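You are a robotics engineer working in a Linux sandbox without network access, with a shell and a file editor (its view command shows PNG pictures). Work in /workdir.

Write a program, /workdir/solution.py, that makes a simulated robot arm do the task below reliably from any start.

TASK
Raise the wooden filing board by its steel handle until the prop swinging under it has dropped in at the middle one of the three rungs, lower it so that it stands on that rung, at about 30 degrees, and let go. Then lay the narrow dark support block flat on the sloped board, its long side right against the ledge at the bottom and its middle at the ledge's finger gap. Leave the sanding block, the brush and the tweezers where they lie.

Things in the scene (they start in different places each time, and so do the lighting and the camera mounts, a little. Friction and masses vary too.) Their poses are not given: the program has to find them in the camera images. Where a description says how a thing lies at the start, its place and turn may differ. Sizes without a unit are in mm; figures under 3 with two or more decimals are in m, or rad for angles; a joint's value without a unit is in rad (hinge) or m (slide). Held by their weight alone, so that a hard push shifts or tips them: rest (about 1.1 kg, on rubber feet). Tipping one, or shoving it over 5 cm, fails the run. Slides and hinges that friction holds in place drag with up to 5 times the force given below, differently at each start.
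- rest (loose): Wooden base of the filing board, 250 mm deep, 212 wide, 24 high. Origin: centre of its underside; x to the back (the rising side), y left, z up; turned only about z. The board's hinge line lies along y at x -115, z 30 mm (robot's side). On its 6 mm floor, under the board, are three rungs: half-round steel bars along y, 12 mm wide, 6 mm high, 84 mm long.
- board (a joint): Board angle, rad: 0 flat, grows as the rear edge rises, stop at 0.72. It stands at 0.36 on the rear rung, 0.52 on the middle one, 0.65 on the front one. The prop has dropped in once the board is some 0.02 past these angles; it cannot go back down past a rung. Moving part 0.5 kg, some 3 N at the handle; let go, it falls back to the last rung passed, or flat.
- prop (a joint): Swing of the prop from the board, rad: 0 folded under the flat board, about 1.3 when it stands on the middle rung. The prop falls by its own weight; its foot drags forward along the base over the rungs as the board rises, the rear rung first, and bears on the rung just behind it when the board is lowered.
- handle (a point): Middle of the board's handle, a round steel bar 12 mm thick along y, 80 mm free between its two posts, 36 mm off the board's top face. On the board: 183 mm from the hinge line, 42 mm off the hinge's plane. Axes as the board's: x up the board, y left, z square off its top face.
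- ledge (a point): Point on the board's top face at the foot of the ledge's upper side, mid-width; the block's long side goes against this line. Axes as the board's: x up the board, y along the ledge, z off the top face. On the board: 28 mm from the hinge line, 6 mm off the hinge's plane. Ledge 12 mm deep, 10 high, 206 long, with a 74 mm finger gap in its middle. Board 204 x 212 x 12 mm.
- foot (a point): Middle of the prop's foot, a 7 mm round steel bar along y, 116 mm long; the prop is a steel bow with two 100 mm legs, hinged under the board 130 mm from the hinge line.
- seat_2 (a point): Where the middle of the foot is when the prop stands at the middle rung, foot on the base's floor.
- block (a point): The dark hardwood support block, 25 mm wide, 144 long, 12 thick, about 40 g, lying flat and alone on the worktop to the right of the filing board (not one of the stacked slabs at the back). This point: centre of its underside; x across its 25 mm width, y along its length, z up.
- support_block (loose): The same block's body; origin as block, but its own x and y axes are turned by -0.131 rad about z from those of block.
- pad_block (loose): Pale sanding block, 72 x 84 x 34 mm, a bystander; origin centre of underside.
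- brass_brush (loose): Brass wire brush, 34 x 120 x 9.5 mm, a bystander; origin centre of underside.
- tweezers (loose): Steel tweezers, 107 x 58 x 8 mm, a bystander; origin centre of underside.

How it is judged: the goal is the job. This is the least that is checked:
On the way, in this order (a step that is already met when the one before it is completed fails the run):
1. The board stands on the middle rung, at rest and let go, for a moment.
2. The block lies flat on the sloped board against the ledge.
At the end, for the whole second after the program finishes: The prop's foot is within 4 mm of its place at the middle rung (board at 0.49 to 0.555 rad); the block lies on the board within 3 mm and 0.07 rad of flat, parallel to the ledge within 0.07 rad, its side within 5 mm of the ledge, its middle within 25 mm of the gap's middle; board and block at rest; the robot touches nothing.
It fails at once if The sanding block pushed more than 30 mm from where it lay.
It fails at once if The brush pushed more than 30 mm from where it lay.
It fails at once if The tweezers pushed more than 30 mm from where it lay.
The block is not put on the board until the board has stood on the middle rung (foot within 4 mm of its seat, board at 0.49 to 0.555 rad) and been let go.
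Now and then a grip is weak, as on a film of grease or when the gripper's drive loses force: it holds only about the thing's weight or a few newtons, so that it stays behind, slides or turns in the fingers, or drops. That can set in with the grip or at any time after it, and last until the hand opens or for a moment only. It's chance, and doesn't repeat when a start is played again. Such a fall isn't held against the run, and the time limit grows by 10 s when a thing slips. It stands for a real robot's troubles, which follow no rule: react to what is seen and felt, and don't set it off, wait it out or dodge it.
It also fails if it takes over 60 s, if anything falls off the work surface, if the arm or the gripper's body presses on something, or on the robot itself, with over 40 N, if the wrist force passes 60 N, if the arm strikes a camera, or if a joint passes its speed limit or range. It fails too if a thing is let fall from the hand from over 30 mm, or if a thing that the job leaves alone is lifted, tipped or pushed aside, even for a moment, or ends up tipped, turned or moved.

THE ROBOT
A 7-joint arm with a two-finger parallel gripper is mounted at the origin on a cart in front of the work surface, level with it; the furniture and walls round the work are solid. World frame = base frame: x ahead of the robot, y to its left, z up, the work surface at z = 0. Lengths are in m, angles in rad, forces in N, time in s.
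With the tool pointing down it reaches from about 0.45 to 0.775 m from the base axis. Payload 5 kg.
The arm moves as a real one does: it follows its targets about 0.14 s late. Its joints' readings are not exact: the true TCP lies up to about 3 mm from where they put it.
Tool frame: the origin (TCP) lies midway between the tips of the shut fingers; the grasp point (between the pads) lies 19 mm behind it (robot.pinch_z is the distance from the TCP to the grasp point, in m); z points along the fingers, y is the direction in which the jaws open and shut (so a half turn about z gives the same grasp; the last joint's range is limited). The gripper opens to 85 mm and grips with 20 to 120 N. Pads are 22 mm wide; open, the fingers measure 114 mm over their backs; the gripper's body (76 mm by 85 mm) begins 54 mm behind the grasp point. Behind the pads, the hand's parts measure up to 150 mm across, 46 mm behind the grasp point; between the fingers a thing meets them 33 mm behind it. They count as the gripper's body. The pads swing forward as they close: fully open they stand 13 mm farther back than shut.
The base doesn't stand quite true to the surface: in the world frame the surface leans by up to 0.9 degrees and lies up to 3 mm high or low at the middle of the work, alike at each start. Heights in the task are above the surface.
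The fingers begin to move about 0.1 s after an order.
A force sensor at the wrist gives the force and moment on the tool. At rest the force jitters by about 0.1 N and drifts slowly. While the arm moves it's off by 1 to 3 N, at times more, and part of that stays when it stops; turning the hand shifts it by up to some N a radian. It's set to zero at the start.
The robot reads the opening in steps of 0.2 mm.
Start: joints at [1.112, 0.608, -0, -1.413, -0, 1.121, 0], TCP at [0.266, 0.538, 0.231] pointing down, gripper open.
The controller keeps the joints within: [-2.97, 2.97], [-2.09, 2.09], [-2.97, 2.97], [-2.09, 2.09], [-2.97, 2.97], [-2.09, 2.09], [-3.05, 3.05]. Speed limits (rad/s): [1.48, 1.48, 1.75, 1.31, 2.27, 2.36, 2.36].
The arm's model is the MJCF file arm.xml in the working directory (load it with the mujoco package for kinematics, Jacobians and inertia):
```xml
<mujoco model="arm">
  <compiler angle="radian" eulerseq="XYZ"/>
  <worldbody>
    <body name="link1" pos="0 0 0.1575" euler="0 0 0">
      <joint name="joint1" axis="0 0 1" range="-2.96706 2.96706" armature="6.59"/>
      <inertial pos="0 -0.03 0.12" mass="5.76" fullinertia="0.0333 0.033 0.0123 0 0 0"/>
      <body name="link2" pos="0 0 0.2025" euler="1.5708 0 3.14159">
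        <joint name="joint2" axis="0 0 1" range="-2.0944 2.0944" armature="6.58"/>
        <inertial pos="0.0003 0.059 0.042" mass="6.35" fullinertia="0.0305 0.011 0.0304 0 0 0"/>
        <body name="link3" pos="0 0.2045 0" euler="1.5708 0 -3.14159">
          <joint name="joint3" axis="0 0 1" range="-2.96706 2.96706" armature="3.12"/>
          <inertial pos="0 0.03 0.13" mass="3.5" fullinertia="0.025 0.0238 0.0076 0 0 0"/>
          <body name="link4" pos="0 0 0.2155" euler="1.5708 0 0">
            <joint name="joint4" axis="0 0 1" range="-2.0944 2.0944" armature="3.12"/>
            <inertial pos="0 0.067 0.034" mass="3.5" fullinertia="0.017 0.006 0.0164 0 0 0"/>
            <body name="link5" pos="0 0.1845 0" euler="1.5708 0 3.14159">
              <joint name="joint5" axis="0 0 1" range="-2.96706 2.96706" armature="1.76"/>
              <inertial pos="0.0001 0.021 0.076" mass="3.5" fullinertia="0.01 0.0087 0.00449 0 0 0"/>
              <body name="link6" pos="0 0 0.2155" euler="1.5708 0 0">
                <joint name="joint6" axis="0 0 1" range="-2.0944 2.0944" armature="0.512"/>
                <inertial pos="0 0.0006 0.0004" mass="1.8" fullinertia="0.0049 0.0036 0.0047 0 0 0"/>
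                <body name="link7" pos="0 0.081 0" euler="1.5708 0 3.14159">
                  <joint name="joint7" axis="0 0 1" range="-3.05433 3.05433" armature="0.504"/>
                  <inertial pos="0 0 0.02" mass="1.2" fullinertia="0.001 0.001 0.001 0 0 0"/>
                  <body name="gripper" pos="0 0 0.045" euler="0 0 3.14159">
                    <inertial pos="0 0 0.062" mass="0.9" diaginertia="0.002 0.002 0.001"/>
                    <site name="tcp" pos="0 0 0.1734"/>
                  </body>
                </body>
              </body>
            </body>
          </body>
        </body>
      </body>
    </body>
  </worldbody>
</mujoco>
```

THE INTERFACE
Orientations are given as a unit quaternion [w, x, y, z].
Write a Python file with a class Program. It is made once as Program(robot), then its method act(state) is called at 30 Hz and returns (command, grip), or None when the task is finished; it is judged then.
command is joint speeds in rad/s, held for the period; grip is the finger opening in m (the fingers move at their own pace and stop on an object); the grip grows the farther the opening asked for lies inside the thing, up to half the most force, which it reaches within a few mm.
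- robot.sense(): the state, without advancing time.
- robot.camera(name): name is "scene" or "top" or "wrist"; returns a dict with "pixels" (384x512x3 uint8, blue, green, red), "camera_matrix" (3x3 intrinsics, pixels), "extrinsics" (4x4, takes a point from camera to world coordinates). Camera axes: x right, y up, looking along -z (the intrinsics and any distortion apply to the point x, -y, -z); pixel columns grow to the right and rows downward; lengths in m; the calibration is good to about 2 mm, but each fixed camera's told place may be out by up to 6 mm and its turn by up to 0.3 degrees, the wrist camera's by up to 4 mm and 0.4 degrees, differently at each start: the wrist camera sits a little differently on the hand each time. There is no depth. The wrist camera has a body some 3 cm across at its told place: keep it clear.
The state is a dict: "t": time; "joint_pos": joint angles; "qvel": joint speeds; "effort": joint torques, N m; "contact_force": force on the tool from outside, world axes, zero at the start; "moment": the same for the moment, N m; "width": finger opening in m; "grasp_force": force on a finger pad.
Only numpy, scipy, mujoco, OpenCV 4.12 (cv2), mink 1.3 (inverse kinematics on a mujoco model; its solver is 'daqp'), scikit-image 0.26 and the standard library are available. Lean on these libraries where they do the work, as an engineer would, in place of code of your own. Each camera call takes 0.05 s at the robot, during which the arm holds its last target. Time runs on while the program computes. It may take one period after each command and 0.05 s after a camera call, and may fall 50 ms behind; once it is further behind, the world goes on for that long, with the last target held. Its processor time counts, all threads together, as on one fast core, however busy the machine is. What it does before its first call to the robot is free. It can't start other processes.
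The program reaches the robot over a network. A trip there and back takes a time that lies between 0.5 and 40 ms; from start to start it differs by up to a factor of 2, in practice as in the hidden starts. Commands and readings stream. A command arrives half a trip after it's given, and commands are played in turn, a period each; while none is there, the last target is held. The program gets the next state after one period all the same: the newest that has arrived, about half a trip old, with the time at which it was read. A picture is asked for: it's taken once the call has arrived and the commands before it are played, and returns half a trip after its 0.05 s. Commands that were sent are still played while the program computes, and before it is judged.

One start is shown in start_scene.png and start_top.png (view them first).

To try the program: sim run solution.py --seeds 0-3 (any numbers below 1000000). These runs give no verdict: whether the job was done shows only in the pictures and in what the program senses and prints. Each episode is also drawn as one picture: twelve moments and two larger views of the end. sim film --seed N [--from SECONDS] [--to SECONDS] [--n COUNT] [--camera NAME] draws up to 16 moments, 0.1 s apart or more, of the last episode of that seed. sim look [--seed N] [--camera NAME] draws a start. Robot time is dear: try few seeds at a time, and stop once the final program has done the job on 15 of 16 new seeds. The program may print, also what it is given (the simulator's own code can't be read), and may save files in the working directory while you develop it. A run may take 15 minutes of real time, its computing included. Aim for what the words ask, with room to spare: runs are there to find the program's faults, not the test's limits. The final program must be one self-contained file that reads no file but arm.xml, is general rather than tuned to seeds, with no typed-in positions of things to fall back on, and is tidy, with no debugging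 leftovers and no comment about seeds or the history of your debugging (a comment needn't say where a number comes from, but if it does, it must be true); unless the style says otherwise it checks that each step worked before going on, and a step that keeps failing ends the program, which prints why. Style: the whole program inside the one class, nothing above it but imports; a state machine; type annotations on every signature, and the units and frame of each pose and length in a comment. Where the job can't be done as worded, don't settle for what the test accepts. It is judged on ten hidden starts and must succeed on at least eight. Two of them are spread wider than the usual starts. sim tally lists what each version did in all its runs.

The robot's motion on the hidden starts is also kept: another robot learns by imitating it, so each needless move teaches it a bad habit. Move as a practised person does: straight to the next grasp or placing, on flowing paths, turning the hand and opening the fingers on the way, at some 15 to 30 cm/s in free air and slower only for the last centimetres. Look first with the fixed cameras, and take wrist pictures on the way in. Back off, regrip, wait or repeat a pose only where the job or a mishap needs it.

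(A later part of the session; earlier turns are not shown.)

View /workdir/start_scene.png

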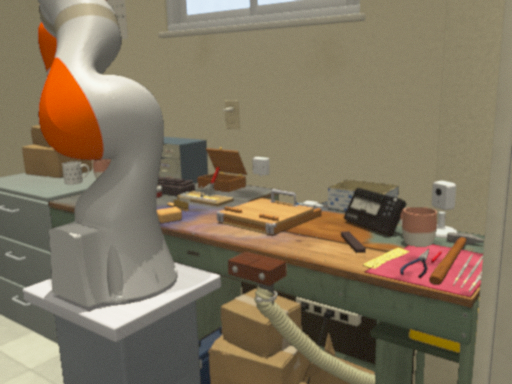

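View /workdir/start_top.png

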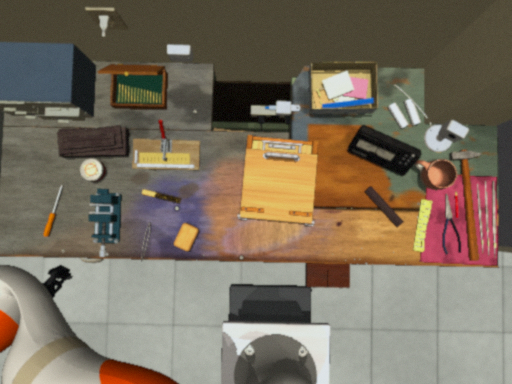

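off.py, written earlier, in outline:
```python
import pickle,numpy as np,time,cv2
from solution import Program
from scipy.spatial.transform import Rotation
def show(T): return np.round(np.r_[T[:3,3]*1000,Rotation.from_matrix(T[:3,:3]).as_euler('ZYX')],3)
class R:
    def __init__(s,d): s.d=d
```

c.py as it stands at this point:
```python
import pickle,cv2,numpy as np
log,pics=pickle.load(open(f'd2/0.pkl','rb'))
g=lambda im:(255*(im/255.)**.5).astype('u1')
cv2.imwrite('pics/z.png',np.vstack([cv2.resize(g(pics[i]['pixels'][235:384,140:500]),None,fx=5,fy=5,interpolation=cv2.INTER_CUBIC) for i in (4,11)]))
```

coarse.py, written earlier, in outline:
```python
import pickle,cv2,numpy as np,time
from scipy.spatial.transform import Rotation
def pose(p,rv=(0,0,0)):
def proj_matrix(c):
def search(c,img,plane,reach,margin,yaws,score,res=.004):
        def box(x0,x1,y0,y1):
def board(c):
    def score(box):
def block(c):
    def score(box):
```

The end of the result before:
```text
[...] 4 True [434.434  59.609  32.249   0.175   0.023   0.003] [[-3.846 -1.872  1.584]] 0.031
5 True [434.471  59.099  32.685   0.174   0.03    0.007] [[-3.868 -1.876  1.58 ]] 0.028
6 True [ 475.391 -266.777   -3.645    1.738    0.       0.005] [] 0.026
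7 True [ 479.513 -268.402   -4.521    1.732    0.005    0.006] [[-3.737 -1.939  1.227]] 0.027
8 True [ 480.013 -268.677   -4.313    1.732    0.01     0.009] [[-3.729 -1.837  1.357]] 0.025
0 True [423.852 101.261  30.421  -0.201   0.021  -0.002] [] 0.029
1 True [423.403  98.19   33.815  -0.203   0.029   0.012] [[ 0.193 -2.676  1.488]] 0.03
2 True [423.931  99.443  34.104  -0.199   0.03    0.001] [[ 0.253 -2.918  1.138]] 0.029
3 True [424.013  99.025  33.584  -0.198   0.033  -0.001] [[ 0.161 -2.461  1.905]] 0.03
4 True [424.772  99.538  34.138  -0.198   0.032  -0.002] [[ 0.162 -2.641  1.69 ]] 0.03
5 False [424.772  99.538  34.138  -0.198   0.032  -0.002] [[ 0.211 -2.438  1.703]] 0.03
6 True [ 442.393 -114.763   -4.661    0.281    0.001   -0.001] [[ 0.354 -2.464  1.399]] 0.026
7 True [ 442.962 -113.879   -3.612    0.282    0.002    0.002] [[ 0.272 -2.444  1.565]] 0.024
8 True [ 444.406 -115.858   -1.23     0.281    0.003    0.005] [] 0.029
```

```bash
cd /workdir; mkdir -p logs; cat > dbg.py <<'E'


import pickle as _pk, os as _os, sys as _sys
_Base=Program
def _show(T): return np.round(np.r_[T[:3,3]*1000,Rotation.from_matrix(T[:3,:3]).as_euler('ZYX')],3).tolist()
class _Rob:
    def __init__(s,r,p): s.r=r;s.p=p;s.pinch_z=r.pinch_z
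    def camera(s,n):
        c=s.r.camera(n);s.p.pics.append(dict(c,name=n,sensed=s.p.sensed,state=s.p.cur,fits=[]));return c
class Program(_Base):
    def __init__(s,r):
        s.pics=[];s.log=[];s.cur='';s.notes=[];super().__init__(_Rob(r,s))
    def _fit(s,shot,guess,outline,spread,reach):
        T,q=super()._fit(shot,guess,outline,spread,reach)
        s.pics[-1]['fits'].append((outline.__name__,guess,T,q,shot['extrinsics'],shot.get('hidden')));return T,q
    def act(s,st):
        c=super().act(st)
        g=s.machine.gi_yieldfrom;s.cur=g.__name__ if g else 'end'
        if c is not None: c=s.tamper(c)
        s.log.append((st,s.cur,s.hand.copy(),s.opening,s.angle,s._true_hand(),s.pace))
        if c is None:
            b=np.linalg.solve(s._board(),s.block);print('block on board',_show(b),dict(s.tries))
            tag='%03d_%03d'%(s.pics[1]['fits'][0][2][0,3]*1000,abs(s.pics[1]['fits'][0][2][1,3])*1000);print('log',tag)
            _pk.dump((s.log,s.pics,s.mount,s.mount_errors),open(f'logs/{tag}.pkl','wb'))
        return c
    def tamper(s,c): return c
E
cat > rep.py <<'E'
import pickle,sys,numpy as np,cv2
from off import show,Program,R
def rep(tag,plot=True):
    log,pics,mount,errs=pickle.load(open(f'logs/{tag}.pkl','rb'));p=Program(R({}));ims=[]
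    print('mount',np.round(np.array(errs)*1000,1).tolist())
    for c in pics[1:]:
        d=c['pixels'].copy()
        for n,g,T,q,E,h in c['fits']:
            if n=='<lambda>':continue
            if abs(T[2,0])>.3 and 'board' in n:T2=T@p._pose(turn=(0,.52,0))
            else:T2=T
            print('%5.2f %-13s %-15s %.2f'%(c['sensed']['t'],c['state'],n,q),show(T2),'d',show(np.linalg.solve(g,T)))
            o=getattr(p,n)(np.linalg.solve(T,E[:,3])[:3])
            for u in p._project(p._projection(dict(c,extrinsics=E))@T,o[:,:3]):
                if (np.abs(u)<2000).all():cv2.circle(d,tuple(np.rint(u).astype(int)),1,(0,255,0) if q>.6 else (0,0,255),-1)
        ims.append(d)
    while len(ims)%4:ims.append(0*d)
    cv2.imwrite('pics/r.png',np.vstack([np.hstack(ims[i:i+4]) for i in range(0,len(ims),4)]))
    t=np.array([l[0]['t'] for l in log]);W=1900;im=np.full((900,W,3),255,'u1');X=(t/t[-1]*(W-1))
    def line(y,y0,sc,col):cv2.polylines(im,[np.c_[X,y0-np.array(y)*sc].astype('i4')],False,col,1,cv2.LINE_AA)
    for v in range(-15,16,5):line(0*t+v,250,14,(210,)*3)
    F=np.array([l[0]['contact_force'] for l in log])
    for i,col in enumerate([(0,0,255),(0,160,0),(255,0,0)]):line(F[:,i],250,14,col)
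    P=np.array([l[5][:3,3] for l in log]);line(np.r_[0,0,np.linalg.norm(P[2:]-P[:-2],axis=1)/(t[2:]-t[:-2]+1e-9)],880,1000,(0,0,0));line(P[:,2],880,1000,(255,0,0));line([l[0]['width'] for l in log],880,4000,(0,160,0));line([l[0]['grasp_force'] for l in log],880,4,(0,0,255))
    for i in range(1,len(log)):
        if log[i][1]!=log[i-1][1]:cv2.line(im,(int(X[i]),0),(int(X[i]),900),(150,150,150));cv2.putText(im,'%s %.1f'%(log[i][1],t[i]),(int(X[i]),20+20*(i%3)),0,.5,(0,0,0))
    cv2.imwrite('pics/f.png',im)
    return log
if __name__=='__main__':rep(sys.argv[1])
E
cat solution.py dbg.py > t.py; sim run t.py --seeds 0-1
```

```text
seed 0: ran (18.02 s)
  peaks (forces smoothed over 0.04 s; joint_speed as a share of its limit): {'wrist_N': 36.93, 'joint_speed': 0.6}
  printed:
    14.2 s: the board is not seen on the middle rung
    15.3 s: the board is not seen on the middle rung
    Done: the board stands on the middle rung and the block lies against the ledge.
    block on board [39.471, 1.103, 1.129, 0.001, -0.062, -0.002] {'survey': 1, 'take_handle': 1, 'raise_board': 1, 'check_board': 1, 'take_block': 1, 'carry_block': 1, 'lay_block': 1, 'check_block': 3}
    log 431_099
seed 1: ran (17.03 s)
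  peaks (forces smoothed over 0.04 s; joint_speed as a share of its limit): {'wrist_N': 47.43, 'joint_speed': 0.65}
  printed:
    Done: the board stands on the middle rung and the block lies against the ledge.
    block on board [38.891, 0.007, 3.159, -0.002, -0.016, 0.006] {'survey': 1, 'take_handle': 1, 'raise_board': 1, 'check_board': 1, 'take_block': 1, 'carry_block': 1, 'lay_block': 1, 'check_block': 1}
    log 432_066
seed 0 drawn, picture: /workdir/pics/film_20_0.png
seed 1 drawn, picture: /workdir/pics/film_20_1.png
2 run
```

```bash
cd /workdir; python3 rep.py 432_066; cp pics/f.png pics/f1.png; python3 rep.py 431_099
```

View /workdir/pics/film_20_0.png

View /workdir/pics/r.png

View /workdir/pics/f1.png

```text
mount [[-3.8, -1.8, 1.7], [-3.9, -1.8, 1.5], [-3.9, -2.0, 1.2], [-3.8, -1.8, 1.3], [-3.7, -1.9, 1.2]]
 0.00               _board_outline  0.93 [432.901  66.483  30.008   0.18   -0.      0.   ] d [ 0.431 -0.144  0.008 -0.03  -0.     0.   ]
 0.00               _block_outline  0.98 [ 478.728 -260.709   -0.029    1.738    0.      -0.   ] d [-4.64  -0.257 -0.029  0.028  0.    -0.   ]
 2.23 _take_handle  _board_outline  0.84 [433.369  58.177  32.265   0.176   0.024   0.006] d [-1.023 -8.256  2.257 -0.004  0.024  0.006]
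 2.74 _take_handle  _board_outline  0.53 [436.282  43.947  31.423   0.177   0.033   0.004] d [  0.382 -14.52   -0.842   0.001   0.033   0.004]
 7.22 _check_board  _board_outline  0.72 [434.538  60.026  30.965   0.174   0.017   0.011] d [ 0.633  1.617 -1.86  -0.007  0.017  0.008]
 8.77 _take_block   _block_outline  1.00 [ 478.766 -269.024   -5.34     1.734    0.003    0.003] d [-8.204  1.349 -5.312 -0.004  0.003  0.003]
 9.21 _take_block   _block_outline  1.00 [ 479.947 -268.659   -4.177    1.732    0.008    0.007] d [ 0.164 -1.221  1.167 -0.002  0.006  0.004]
12.28 _carry_block  _block_outline  0.97 [468.793  38.644 115.946   0.294  -0.131   0.025] d [-0.459 -0.441 -0.318 -0.001  0.     0.015]
15.43 _check_block  _board_outline  0.77 [434.307  60.452  30.811   0.175   0.03    0.014] d [-0.21   0.46  -0.057 -0.006  0.03   0.012]
15.43 _check_block  _block_outline  1.00 [466.695  65.878  51.885   0.164  -0.505   0.024] d [-1.78   0.436 -3.449 -0.003 -0.002  0.01 ]
mount [[0.2, -2.5, 1.9], [0.2, -2.3, 1.8], [0.3, -2.5, 1.4], [0.2, -2.3, 1.3], [0.2, -2.4, 1.8]]
 0.00               _board_outline  0.92 [431.792  99.955  30.05   -0.197   0.      0.   ] d [ 0.651 -1.305  0.05   0.013  0.     0.   ]
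 0.00               _block_outline  0.89 [ 448.047 -113.382   -0.026    0.269    0.       0.   ] d [ 2.595 -2.563 -0.026 -0.001  0.     0.   ]
 2.26 _take_handle  _board_outline  0.65 [426.833 101.797  38.404  -0.198   0.03    0.011] d [-5.224  0.837  8.355 -0.001  0.03   0.011]
 2.79 _take_handle  _board_outline  0.75 [424.615  99.288  33.858  -0.197   0.032  -0.002] d [-1.681 -2.897 -4.547  0.001  0.032 -0.002]
 7.22 _check_board  _board_outline  0.64 [427.815 100.311  36.748  -0.2    -0.015   0.003] d [ 3.986  1.629  1.048 -0.004 -0.015  0.001]
 8.17 _take_block   _block_outline  1.00 [ 442.518 -114.234   -5.008    0.282   -0.      -0.002] d [-5.557  0.649 -4.982  0.013 -0.    -0.002]
 8.57 _take_block   _block_outline  0.98 [ 443.509 -113.604   -3.178    0.283    0.001    0.003] d [1.128 0.326 1.83  0.    0.001 0.005]
11.00 _carry_block  _block_outline  1.00 [458.91   71.656 124.831  -0.152  -0.139  -0.001] d [ 0.303 -0.056 -0.343 -0.003 -0.    -0.003]
14.23 _check_block  _board_outline  0.54 [424.225  99.339  31.15   -0.205   0.044  -0.002] d [-5.667 -1.665 -3.205 -0.004  0.044 -0.004]
15.33 _check_block  _board_outline  0.45 [426.525 113.92   32.776  -0.204   0.048  -0.003] d [-5.417 13.082 -1.476 -0.002  0.048 -0.004]
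16.43 _check_block  _board_outline  0.81 [423.094  98.521  30.95   -0.197   0.047   0.001] d [-6.588 -2.692 -2.909  0.002  0.047  0.002]
16.43 _check_block  _block_outline  1.00 [457.254  92.796  49.944  -0.197  -0.535  -0.001] d [ -7.666  -1.476 -10.121   0.004  -0.     -0.002]
```

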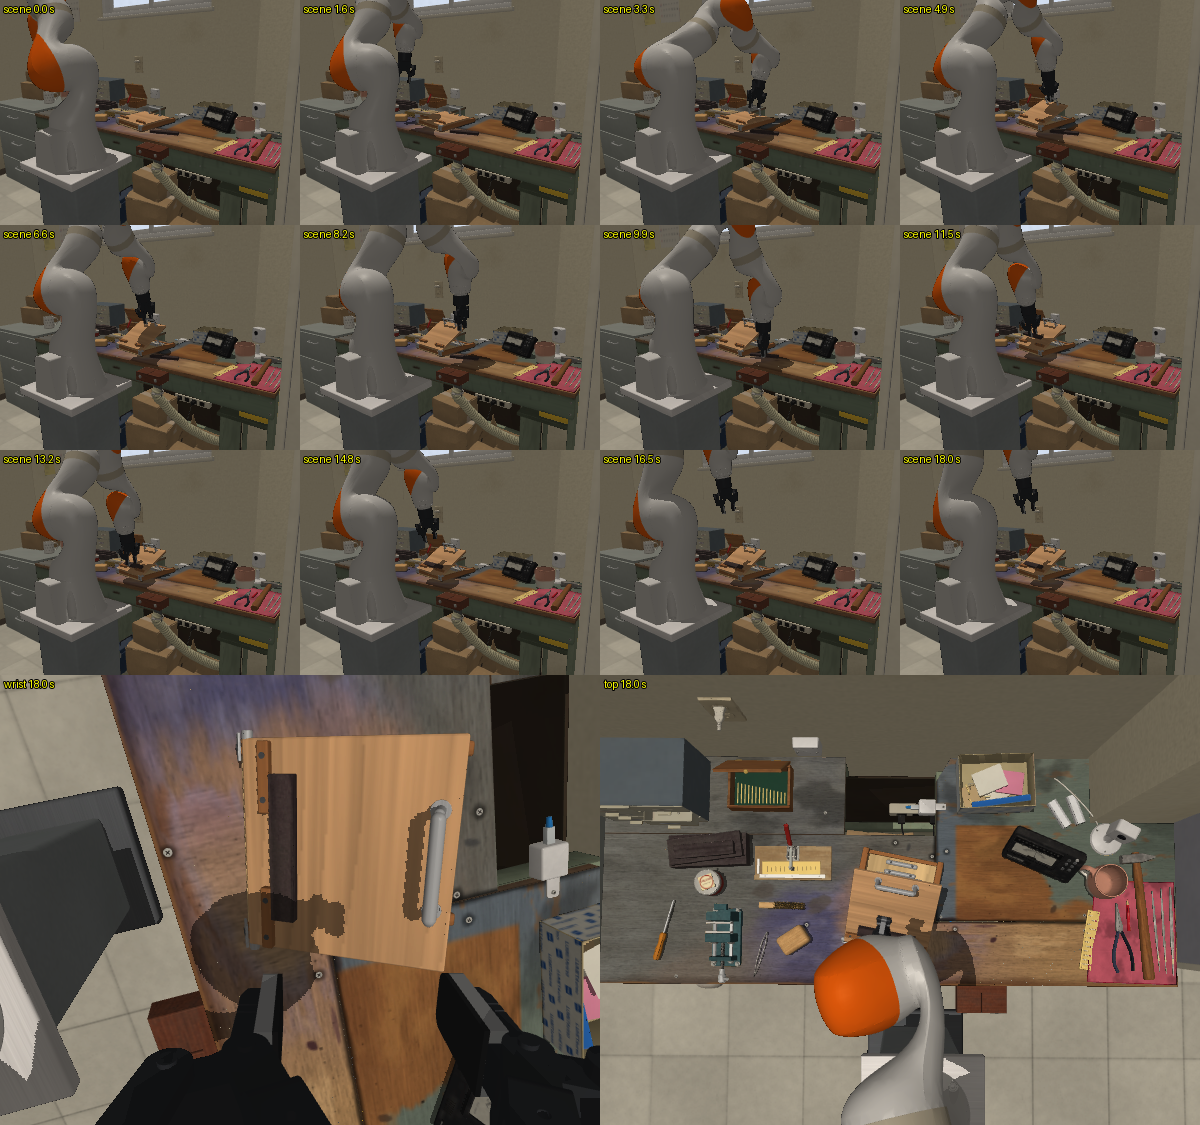

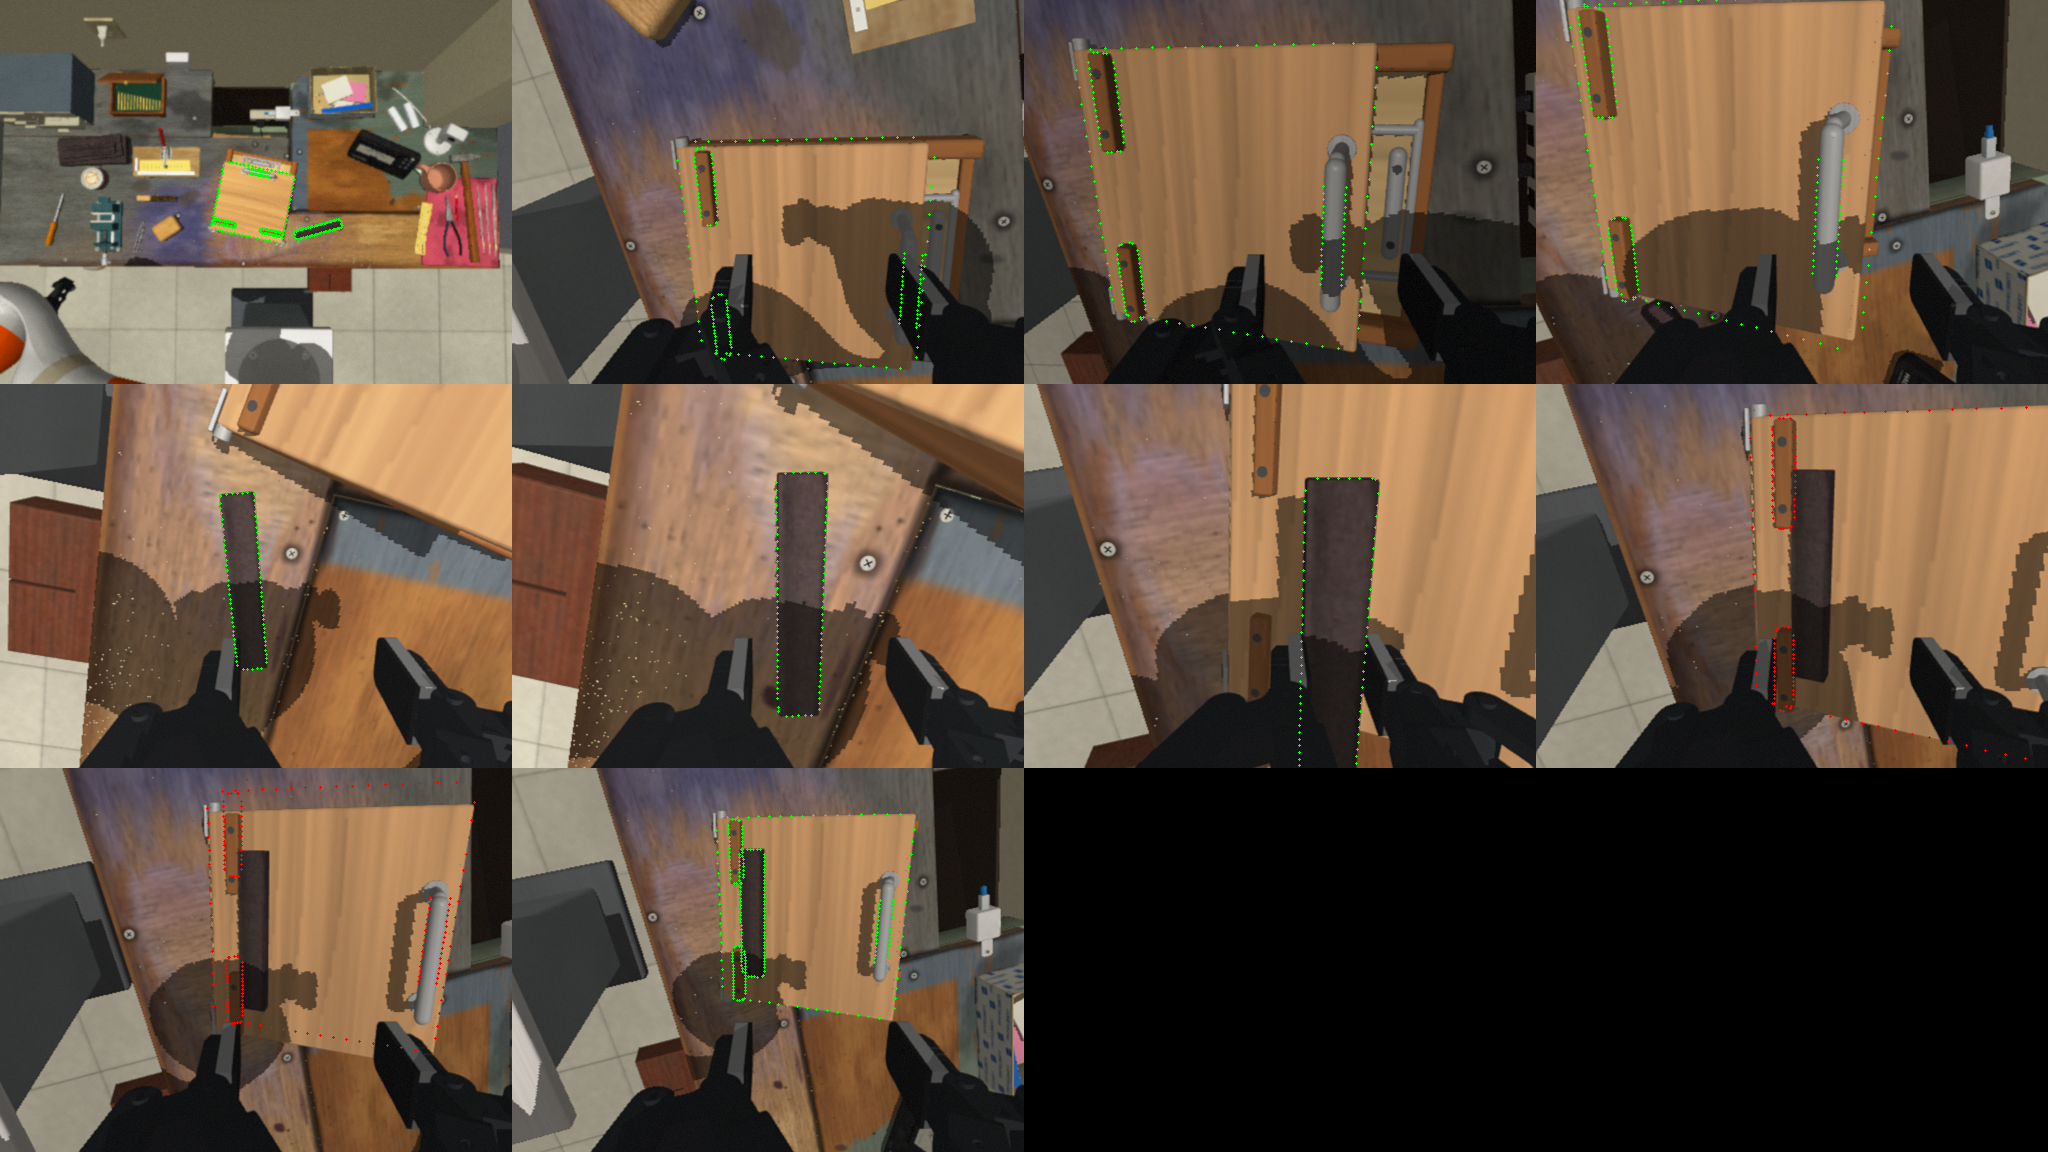

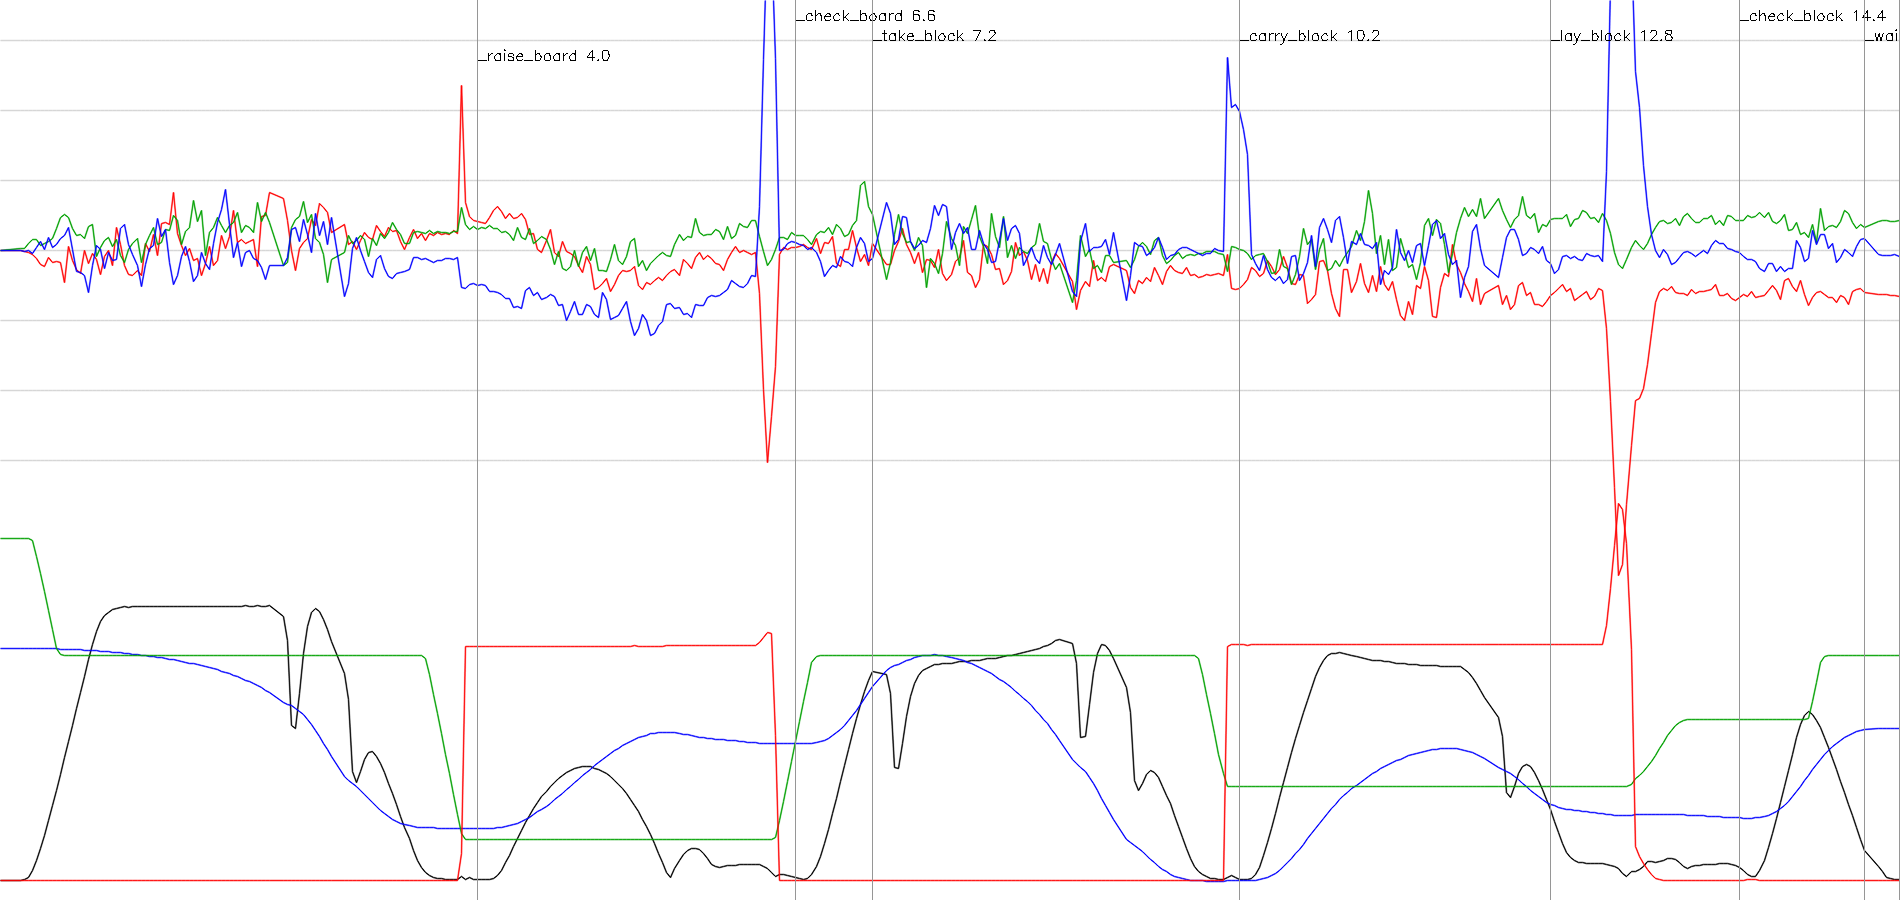

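```bash
cd /workdir; cat > c.py <<'E'
import pickle,sys,numpy as np
np.set_printoptions(precision=2,suppress=True,linewidth=170)
for tag in sys.argv[1:]:
    log,pics,mount,errs=pickle.load(open(f'logs/{tag}.pkl','rb'))
    F=np.array([np.linalg.norm(l[0]['contact_force']) for l in log]);big=np.convolve(F>7,np.ones(7),'same')>0
    for l,b in zip(log,big):
        if b:print('%.2f'%l[0]['t'],l[1],l[0]['contact_force'],'cmd',l[2][:3,3]*1e3,'act',l[5][:3,3]*1e3,'w %.1f g %.0f a %.3f'%(l[0]['width']*1e3,l[0]['grasp_force'],l[4]))
E
python3 c.py 432_066 431_099
cat > bundle.py <<'E'
import glob
from off import *
from scipy.optimize import least_squares
from coarse import pose
p=Program(R({}));data=[];runs=[]
class Q(Program):
    def _edges(s,shot,proj,marks,sweep,slack):
        r=super()._edges(shot,proj,marks,sweep,slack);s.last=r;return r
for k in range(2):
    log,pics=pickle.load(open(f'd2/{k}.pkl','rb'));p=Q(R({'top':pics[0],'wrist':pics[2]}));p.sensed=pics[2]['after']
    next(p._survey(),None)
    for i in (4,2,3,5,1,0,7,8,6):
        c=pics[3+i];p.robot.d['wrist']=c;p.sensed=c['after'];p.OPEN=p.opening=c['after']['width'];p.mount_errors=[];s=p._wrist_shot()
        if i!=3 and p.mount_errors:data.append((k,'pad',c,s['hand'],p.last,c['after']['width']))
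        T0=p.hinge if i<6 else p.block
        T,q=p._fit(s,T0,p._board_outline if i<6 else p._block_outline,(.003,.003,.003,.01,.01,.01),.012 if i in(4,7) else .003)
        if i==4:p.hinge=T
        if i==7:p.block=T
        print(k,i,q,show(T))
        if i not in(0,6):data.append((k,'board' if i<6 else 'block',c,p.hinge if i<6 else p.block,p.last,0))
names='X0 X1 halfw ledgeLo ledgeHi ledgeEnds barw padin padout padz k1 f cx cy blockw'.split()
def res(x):
    g=dict(zip(names,x[36:]*1e-3));out=[]
    for k,kind,c,T,(o,tgt,n,_),w in data:
        v=x[18*k:18*k+18]*1e-3;P=o.copy();E=c['extrinsics']@pose(v[:3],v[3:6]);X,Y,Z=o.T;sy=np.sign(Y)
        if kind=='board':
            T=T@pose(v[6:9],v[9:12]);led=(X>.0159)&(X<.0281)&(np.abs(Y)<.1031);ends=led&((np.abs(Y)>.101)|(np.abs(Y)<.039))
            P[X<0,0]+=g['X0'];P[X>.199,0]+=g['X1'];P[:,1]+=(np.abs(Y)>.1039)*sy*g['halfw']
            P[led&~ends&(X<.02),0]+=g['ledgeLo'];P[led&~ends&(X>.02),0]+=g['ledgeHi'];P[:,1]+=ends*sy*np.sign(np.abs(Y)-.07)*g['ledgeEnds']
            P[:,0]+=(Z>.03)*np.sign(X-.183)*g['barw']
        elif kind=='block':
            T=T@pose(v[12:15],v[15:18]);P[:,0]+=(np.abs(X)>.0116)*np.sign(X)*g['blockw']
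        else:
            P[:,0]+=np.sign(X)*np.where(np.abs(X)<w/2+.004,g['padin'],g['padout']);P[:,2]+=g['padz']
        K=c['camera_matrix'];uv=p._project(p._projection(dict(c,extrinsics=E))@T,P);d=(uv-K[:2,2])/K[0,0]
        uv=K[:2,2]+K[0,0]*(d*(1+g['f']+g['k1']*(d*d).sum(1,keepdims=True))+(g['cx'],g['cy']))
        out.append(((uv-tgt)*n).sum(1))
    res.out=out
    return np.r_[np.concatenate(out),x[:36]/30,x[36:]/100]
s=least_squares(res,np.zeros(36+len(names)),loss='cauchy',f_scale=.5)
print(s.x[:36].reshape(6,6));print({a:float(b) for a,b in zip(names,s.x[36:].round(2))});res(s.x)
for d,r in zip(data,res.out):print(d[0],d[1],len(r),np.median(np.abs(r)).round(2),(np.abs(r)<1).mean().round(2),show(d[3]@pose(*np.split(s.x[18*d[0]+6:][:6]*1e-3,2))) if d[1]=='board' else '')
E
python3 bundle.py
```

```text
3.72 _take_handle [ 1.11  1.19 -0.57] cmd [609.53  89.3   51.92] act [609.52  89.3   51.94] w 26.5 g 0 a 0.000
3.75 _take_handle [ 1.39  1.31 -0.65] cmd [609.53  89.3   51.92] act [609.52  89.3   51.93] w 21.4 g 0 a 0.000
3.78 _take_handle [ 1.17  1.31 -0.57] cmd [609.53  89.3   51.92] act [609.53  89.29  51.93] w 16.5 g 0 a 0.000
3.82 _take_handle [11.77  3.01 -2.71] cmd [609.57  89.3   51.92] act [609.72  89.33  51.91] w 11.6 g 7 a 0.000
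3.85 _take_handle [ 3.43  1.81 -2.74] cmd [609.58  89.3   51.92] act [609.57  89.31  51.89] w 10.1 g 58 a 0.000
3.88 _take_handle [ 2.38  1.5  -2.45] cmd [609.58  89.3   51.92] act [609.59  89.31  51.87] w 10.1 g 58 a 0.000
3.92 _take_handle [ 2.12  1.66 -2.41] cmd [609.58  89.3   51.92] act [609.59  89.31  51.87] w 10.1 g 58 a 0.000
6.22 _raise_board [-0.35  2.08 -1.84] cmd [578.55  83.33 135.21] act [576.72  83.04 137.45] w 10.1 g 59 a 0.500
6.25 _raise_board [-0.16  2.13 -1.89] cmd [578.84  83.38 134.79] act [577.02  83.1  137.04] w 10.1 g 59 a 0.497
6.28 _raise_board [-3.09  0.98  3.11] cmd [577.31  83.15 136.63] act [577.31  83.15 136.63] w 10.1 g 59 a 0.497
6.32 _raise_board [-9.94 -0.11 13.62] cmd [577.31  83.15 136.63] act [577.55  83.19 136.29] w 10.1 g 61 a 0.497
6.35 _raise_board [-15.21  -1.08  23.15] cmd [577.31  83.15 136.63] act [577.74  83.23 136.  ] w 10.1 g 62 a 0.497
6.38 _raise_board [-11.87  -0.66  22.24] cmd [577.31  83.15 136.63] act [577.98  83.26 136.  ] w 10.1 g 62 a 0.497
6.42 _raise_board [-8.35  0.03 13.65] cmd [577.31  83.15 136.63] act [577.89  83.25 136.19] w 10.7 g 36 a 0.497
6.45 _raise_board [-0.29  0.88 -0.01] cmd [577.31  83.15 136.63] act [577.72  83.21 136.28] w 14.8 g 0 a 0.497
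6.48 _raise_board [0.18 0.92 0.07] cmd [577.31  83.15 136.63] act [577.61  83.17 136.37] w 19.7 g 0 a 0.497
6.52 _raise_board [0.03 0.79 0.45] cmd [577.31  83.15 136.63] act [577.5   83.16 136.45] w 24.6 g 0 a 0.497
10.05 _take_block [-1.75 -0.12  0.07] cmd [ 479.96 -268.63   -1.18] act [ 479.95 -268.62   -1.13] w 36.6 g 0 a 0.520
10.08 _take_block [-1.66 -0.28 -0.01] cmd [ 479.96 -268.63   -1.18] act [ 479.96 -268.63   -1.15] w 31.5 g 0 a 0.520
10.12 _take_block [-1.82 -0.32 -0.14] cmd [ 479.96 -268.63   -1.18] act [ 479.96 -268.63   -1.16] w 26.5 g 0 a 0.520
10.15 _take_block [-0.33 -1.57 13.72] cmd [ 479.96 -268.63   -1.13] act [ 480.02 -268.68   -1.  ] w 23.3 g 58 a 0.520
10.18 _take_block [-2.74  0.23 10.2 ] cmd [ 479.96 -268.63   -1.06] act [ 480.12 -268.74   -0.91] w 23.3 g 59 a 0.520
10.22 _take_block [-2.79  0.2  10.37] cmd [ 479.96 -268.63   -0.99] act [ 480.12 -268.74   -0.92] w 23.3 g 59 a 0.520
10.25 _carry_block [-2.77  0.04  9.91] cmd [ 479.96 -268.63   -0.14] act [ 480.12 -268.74   -0.92] w 23.3 g 59 a 0.520
10.28 _carry_block [-2.47 -0.03  8.64] cmd [ 479.96 -268.6     1.  ] act [ 480.11 -268.74   -0.91] w 23.3 g 59 a 0.520
10.32 _carry_block [-2.14 -0.28  6.83] cmd [ 479.96 -268.53    2.72] act [ 480.1  -268.73   -0.89] w 23.3 g 59 a 0.520
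10.35 _carry_block [-1.25 -0.66 -0.35] cmd [ 479.95 -268.36    5.02] act [ 480.08 -268.71   -0.81] w 23.3 g 59 a 0.520
10.38 _carry_block [-1.47 -0.4  -1.  ] cmd [ 479.94 -268.05    7.84] act [ 479.99 -268.65   -0.57] w 23.3 g 59 a 0.520
10.42 _carry_block [-1.89 -0.33 -1.46] cmd [ 479.92 -267.51   11.19] act [ 479.91 -268.59    0.02] w 23.3 g 59 a 0.520
13.19 _lay_block [-3.35  2.32 -0.47] cmd [470.78  66.57  64.37] act [469.32  66.29  67.06] w 23.3 g 59 a 0.520
13.22 _lay_block [-2.75  2.   -0.4 ] cmd [471.03  66.62  63.91] act [469.57  66.34  66.58] w 23.3 g 59 a 0.520
13.26 _lay_block [-2.86  2.57 -0.82] cmd [471.28  66.67  63.44] act [469.82  66.39  66.11] w 23.3 g 59 a 0.520
13.29 _lay_block [-5.6   2.13  5.64] cmd [471.54  66.72  62.97] act [470.06  66.43  65.65] w 23.3 g 64 a 0.520
13.32 _lay_block [-10.85   1.16  18.95] cmd [470.3   66.48  65.25] act [470.27  66.47  65.23] w 23.3 g 73 a 0.520
13.36 _lay_block [-16.99  -0.15  34.25] cmd [470.19  66.46  65.25] act [470.48  66.51  64.87] w 23.3 g 84 a 0.520
13.39 _lay_block [-23.23  -1.01  49.  ] cmd [469.87  66.4   65.24] act [470.67  66.54  64.55] w 23.3 g 94 a 0.520
13.43 _lay_block [-22.48  -1.31  46.83] cmd [469.38  66.32  65.23] act [470.71  66.55  64.5 ] w 23.3 g 93 a 0.520
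13.46 _lay_block [-18.2   -0.65  34.97] cmd [468.76  66.21  65.21] act [470.55  66.52  64.72] w 23.3 g 84 a 0.520
13.49 _lay_block [-14.     0.19  21.66] cmd [468.03  66.08  65.19] act [470.4   66.48  64.96] w 23.8 g 58 a 0.520
13.53 _lay_block [-10.73   0.68  12.77] cmd [467.24  65.94  65.17] act [470.1   66.42  65.05] w 25.3 g 8 a 0.520
13.56 _lay_block [-10.64   0.34  10.21] cmd [466.41  65.79  65.15] act [469.74  66.35  65.11] w 26.1 g 6 a 0.520
13.59 _lay_block [-9.88  0.01  6.05] cmd [465.58  65.65  65.13] act [469.22  66.25  65.12] w 27.2 g 4 a 0.520
13.62 _lay_block [-8.16  0.48  3.1 ] cmd [464.79  65.51  65.11] act [468.56  66.13  65.07] w 28.5 g 3 a 0.520
13.66 _lay_block [-5.95  1.14  1.08] cmd [464.06  65.38  65.09] act [467.99  66.04  65.08] w 29.7 g 1 a 0.520
13.69 _lay_block [-3.73  1.62 -0.02] cmd [463.44  65.27  65.08] act [467.39  65.95  65.09] w 31.2 g 0 a 0.520
13.72 _lay_block [-2.95  2.04 -0.55] cmd [462.95  65.18  65.06] act [466.79  65.85  65.11] w 33.0 g 0 a 0.520
4.96 _raise_board [-2.63 -0.68 -4.15] cmd [570.67  70.36 134.69] act [579.83  68.11 118.52] w 10.1 g 58 a 0.494
4.99 _raise_board [-1.1  -0.63 -5.71] cmd [569.06  70.68 137.04] act [578.12  68.42 121.63] w 10.1 g 58 a 0.510
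5.03 _raise_board [-2.2  -0.75 -5.93] cmd [567.52  70.99 139.21] act [576.4   68.75 124.62] w 10.1 g 58 a 0.525
5.06 _raise_board [-3.1  -1.59 -6.23] cmd [566.08  71.28 141.19] act [574.7   69.07 127.49] w 10.1 g 58 a 0.538
5.09 _raise_board [-3.77 -0.38 -6.87] cmd [564.73  71.56 142.96] act [573.    69.39 130.21] w 10.1 g 58 a 0.551
5.12 _raise_board [-5.23 -0.81 -6.35] cmd [563.5   71.8  144.53] act [571.34  69.72 132.78] w 10.1 g 58 a 0.562
5.16 _raise_board [-4.62 -1.74 -7.57] cmd [562.41  72.02 145.87] act [569.72  70.03 135.2 ] w 10.1 g 58 a 0.572
5.19 _raise_board [-3.65 -2.6  -5.84] cmd [561.49  72.21 146.99] act [568.17  70.34 137.43] w 10.1 g 59 a 0.580
5.22 _raise_board [-1.34 -2.18 -5.41] cmd [560.75  72.36 147.88] act [566.72  70.65 139.49] w 10.1 g 58 a 0.586
5.26 _raise_board [-2.57 -2.15 -4.93] cmd [560.2   72.47 148.53] act [565.35  70.94 141.35] w 10.1 g 59 a 0.591
5.29 _raise_board [-2.26 -2.35 -5.63] cmd [559.86  72.54 148.92] act [564.08  71.19 142.99] w 10.1 g 59 a 0.594
6.19 _raise_board [-0.08 -1.41 -1.27] cmd [569.42  70.61 135.87] act [567.85  70.81 138.12] w 10.1 g 59 a 0.503
6.22 _raise_board [-0.27 -1.68 -1.11] cmd [569.7   70.55 135.45] act [568.15  70.76 137.72] w 10.1 g 59 a 0.500
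6.26 _raise_board [-0.47 -1.42 -1.01] cmd [569.98  70.49 135.03] act [568.45  70.7  137.3 ] w 10.1 g 59 a 0.497
6.29 _raise_board [-5.41 -0.97  8.09] cmd [570.26  70.44 134.6 ] act [568.73  70.66 136.91] w 10.1 g 60 a 0.495
6.33 _raise_board [-11.48  -0.3   18.81] cmd [568.95  70.63 136.59] act [568.95  70.63 136.59] w 10.1 g 61 a 0.495
6.36 _raise_board [-16.88   0.35  27.72] cmd [568.95  70.63 136.59] act [569.14  70.61 136.3 ] w 10.1 g 62 a 0.495
6.39 _raise_board [-21.26   0.8   35.81] cmd [568.95  70.63 136.59] act [569.32  70.59 136.05] w 10.1 g 63 a 0.495
6.42 _raise_board [-20.96   0.87  32.65] cmd [568.95  70.63 136.59] act [569.36  70.61 136.09] w 10.1 g 63 a 0.495
6.46 _raise_board [-13.77   1.35  17.33] cmd [568.95  70.63 136.59] act [569.19  70.67 136.28] w 11.6 g 12 a 0.495
6.49 _raise_board [-0.95  0.16 -0.42] cmd [568.95  70.63 136.59] act [569.19  70.67 136.32] w 16.0 g 0 a 0.495
6.53 _raise_board [-1.05 -0.16 -0.2 ] cmd [568.95  70.63 136.59] act [569.16  70.64 136.37] w 21.0 g 0 a 0.495
6.56 _raise_board [-1.23 -0.31 -0.23] cmd [568.95  70.63 136.59] act [569.08  70.63 136.44] w 25.9 g 0 a 0.495
9.40 _take_block [-2.04 -0.35 -0.01] cmd [ 443.51 -113.61   -0.18] act [ 443.5  -113.61   -0.13] w 35.3 g 0 a 0.520
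9.43 _take_block [-1.99 -0.35  0.08] cmd [ 443.51 -113.61   -0.18] act [ 443.5  -113.61   -0.15] w 30.2 g 0 a 0.520
9.47 _take_block [-1.33 -0.4   0.2 ] cmd [ 443.51 -113.61   -0.18] act [ 443.51 -113.62   -0.16] w 25.3 g 0 a 0.520
9.50 _take_block [-4.19  0.25 19.61] cmd [ 443.51 -113.61   -0.09] act [ 443.58 -113.62    0.  ] w 23.3 g 58 a 0.520
9.53 _take_block [-4.1   0.33 13.71] cmd [ 443.51 -113.61    0.02] act [ 443.59 -113.63    0.03] w 23.3 g 58 a 0.520
9.57 _take_block [-4.14  0.28 14.48] cmd [ 443.51 -113.61    0.13] act [ 443.59 -113.63    0.03] w 23.3 g 58 a 0.520
9.60 _carry_block [-3.89  0.16 12.86] cmd [ 443.51 -113.61    0.98] act [ 443.58 -113.63    0.04] w 23.3 g 58 a 0.520
9.63 _carry_block [-3.56  0.15 10.28] cmd [ 443.52 -113.59    2.12] act [ 443.56 -113.62    0.06] w 23.3 g 58 a 0.520
9.67 _carry_block [-3.17 -0.25  6.06] cmd [ 443.52 -113.55    3.84] act [ 443.55 -113.62    0.1 ] w 23.3 g 58 a 0.520
9.70 _carry_block [-2.04 -0.31 -0.83] cmd [ 443.53 -113.44    6.15] act [ 443.53 -113.62    0.24] w 23.3 g 59 a 0.520
9.73 _carry_block [-2.05 -0.42 -1.07] cmd [ 443.54 -113.25    9.  ] act [ 443.49 -113.6     0.62] w 23.3 g 59 a 0.520
0 4 0.6867469879518072 [434.497  59.637  32.248   0.175   0.021   0.004]
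0 2 0.8333333333333334 [433.895  59.174  32.718   0.175   0.027   0.002]
0 3 0.7947019867549668 [433.983  59.13   32.056   0.175   0.025   0.002]
0 5 0.918918918918919 [434.454  59.116  32.554   0.174   0.029   0.008]
0 1 0.7588652482269503 [433.371  59.263  33.29    0.168   0.027   0.008]
0 0 0.891566265060241 [433.145  58.224  33.81    0.173   0.022  -0.   ]
0 7 1.0 [ 479.588 -268.313   -3.894    1.733    0.006   -0.   ]
0 8 1.0 [ 480.025 -268.649   -4.085    1.733    0.012    0.004]
0 6 0.9861111111111112 [ 475.392 -266.913   -3.916    1.737    0.006    0.007]
1 4 0.7212121212121212 [424.985  99.53   34.145  -0.198   0.028  -0.   ]
1 2 0.8296296296296296 [423.913  99.345  34.182  -0.198   0.032  -0.   ]
1 3 0.851063829787234 [423.999  99.02   33.616  -0.198   0.034  -0.002]
1 5 0.8914728682170543 [424.533  98.538  34.086  -0.198   0.044   0.004]
1 1 0.673202614379085 [423.986 100.976  34.737  -0.199   0.036  -0.012]
1 0 0.8817204301075269 [422.909  96.459  36.57   -0.198   0.033  -0.003]
1 7 0.9634146341463414 [ 442.937 -113.836   -3.29     0.282    0.001    0.003]
1 8 1.0 [ 444.406 -115.848   -1.189    0.282    0.002    0.006]
1 6 1.0 [ 442.383 -114.701   -4.578    0.281    0.002    0.003]
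[[  2.125   2.006  -1.936  13.513 -14.473   1.403]
 [  0.726   1.314  -0.352  11.944 -10.918   3.016]
 [ -0.6    -1.795   0.701  -8.054   0.341   4.587]
 [ -2.172   2.759  -2.426  12.395 -16.598   0.166]
 [  0.877   0.63   -1.529   8.376 -11.216   3.728]
 [  0.864   1.415   1.841  30.486   9.138   6.474]]
{'X0': 0.18, 'X1': -1.06, 'halfw': -0.13, 'ledgeLo': 0.79, 'ledgeHi': -0.72, 'ledgeEnds': -0.53, 'barw': -0.12, 'padin': 0.32, 'padout': -0.74, 'padz': -1.51, 'k1': -4.76, 'f': -7.1, 'cx': 5.23, 'cy': -7.56, 'blockw': -0.2}
0 pad 52 0.19 0.98 
0 board 152 0.17 0.97 [434.976  61.057  31.886   0.178   0.01    0.016]
0 pad 45 0.24 0.98 
0 board 129 0.14 1.0 [434.976  61.057  31.886   0.178   0.01    0.016]
0 board 137 0.16 0.99 [434.976  61.057  31.886   0.178   0.01    0.016]
0 pad 52 0.26 0.98 
0 board 103 0.28 0.99 [434.976  61.057  31.886   0.178   0.01    0.016]
0 pad 52 0.22 0.96 
0 board 128 0.23 0.94 [434.976  61.057  31.886   0.178   0.01    0.016]
0 pad 52 0.29 0.85 
0 pad 52 0.14 1.0 
0 block 84 0.18 1.0 
0 pad 52 0.12 1.0 
0 block 84 0.17 1.0 
1 pad 49 0.27 0.94 
1 board 152 0.2 0.95 [425.926  99.983  32.592  -0.194   0.017   0.008]
1 pad 52 0.26 0.9 
1 board 122 0.15 0.94 [425.926  99.983  32.592  -0.194   0.017   0.008]
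1 board 127 0.14 0.98 [425.926  99.983  32.592  -0.194   0.017   0.008]
1 pad 52 0.24 0.98 
1 board 124 0.29 0.88 [425.926  99.983  32.592  -0.194   0.017   0.008]
1 pad 52 0.27 0.94 
1 board 120 0.24 0.8 [425.926  99.983  32.592  -0.194   0.017   0.008]
1 pad 52 0.18 0.98 
1 block 80 0.14 0.99 
1 block 72 0.13 1.0 
1 pad 42 0.23 0.98
```

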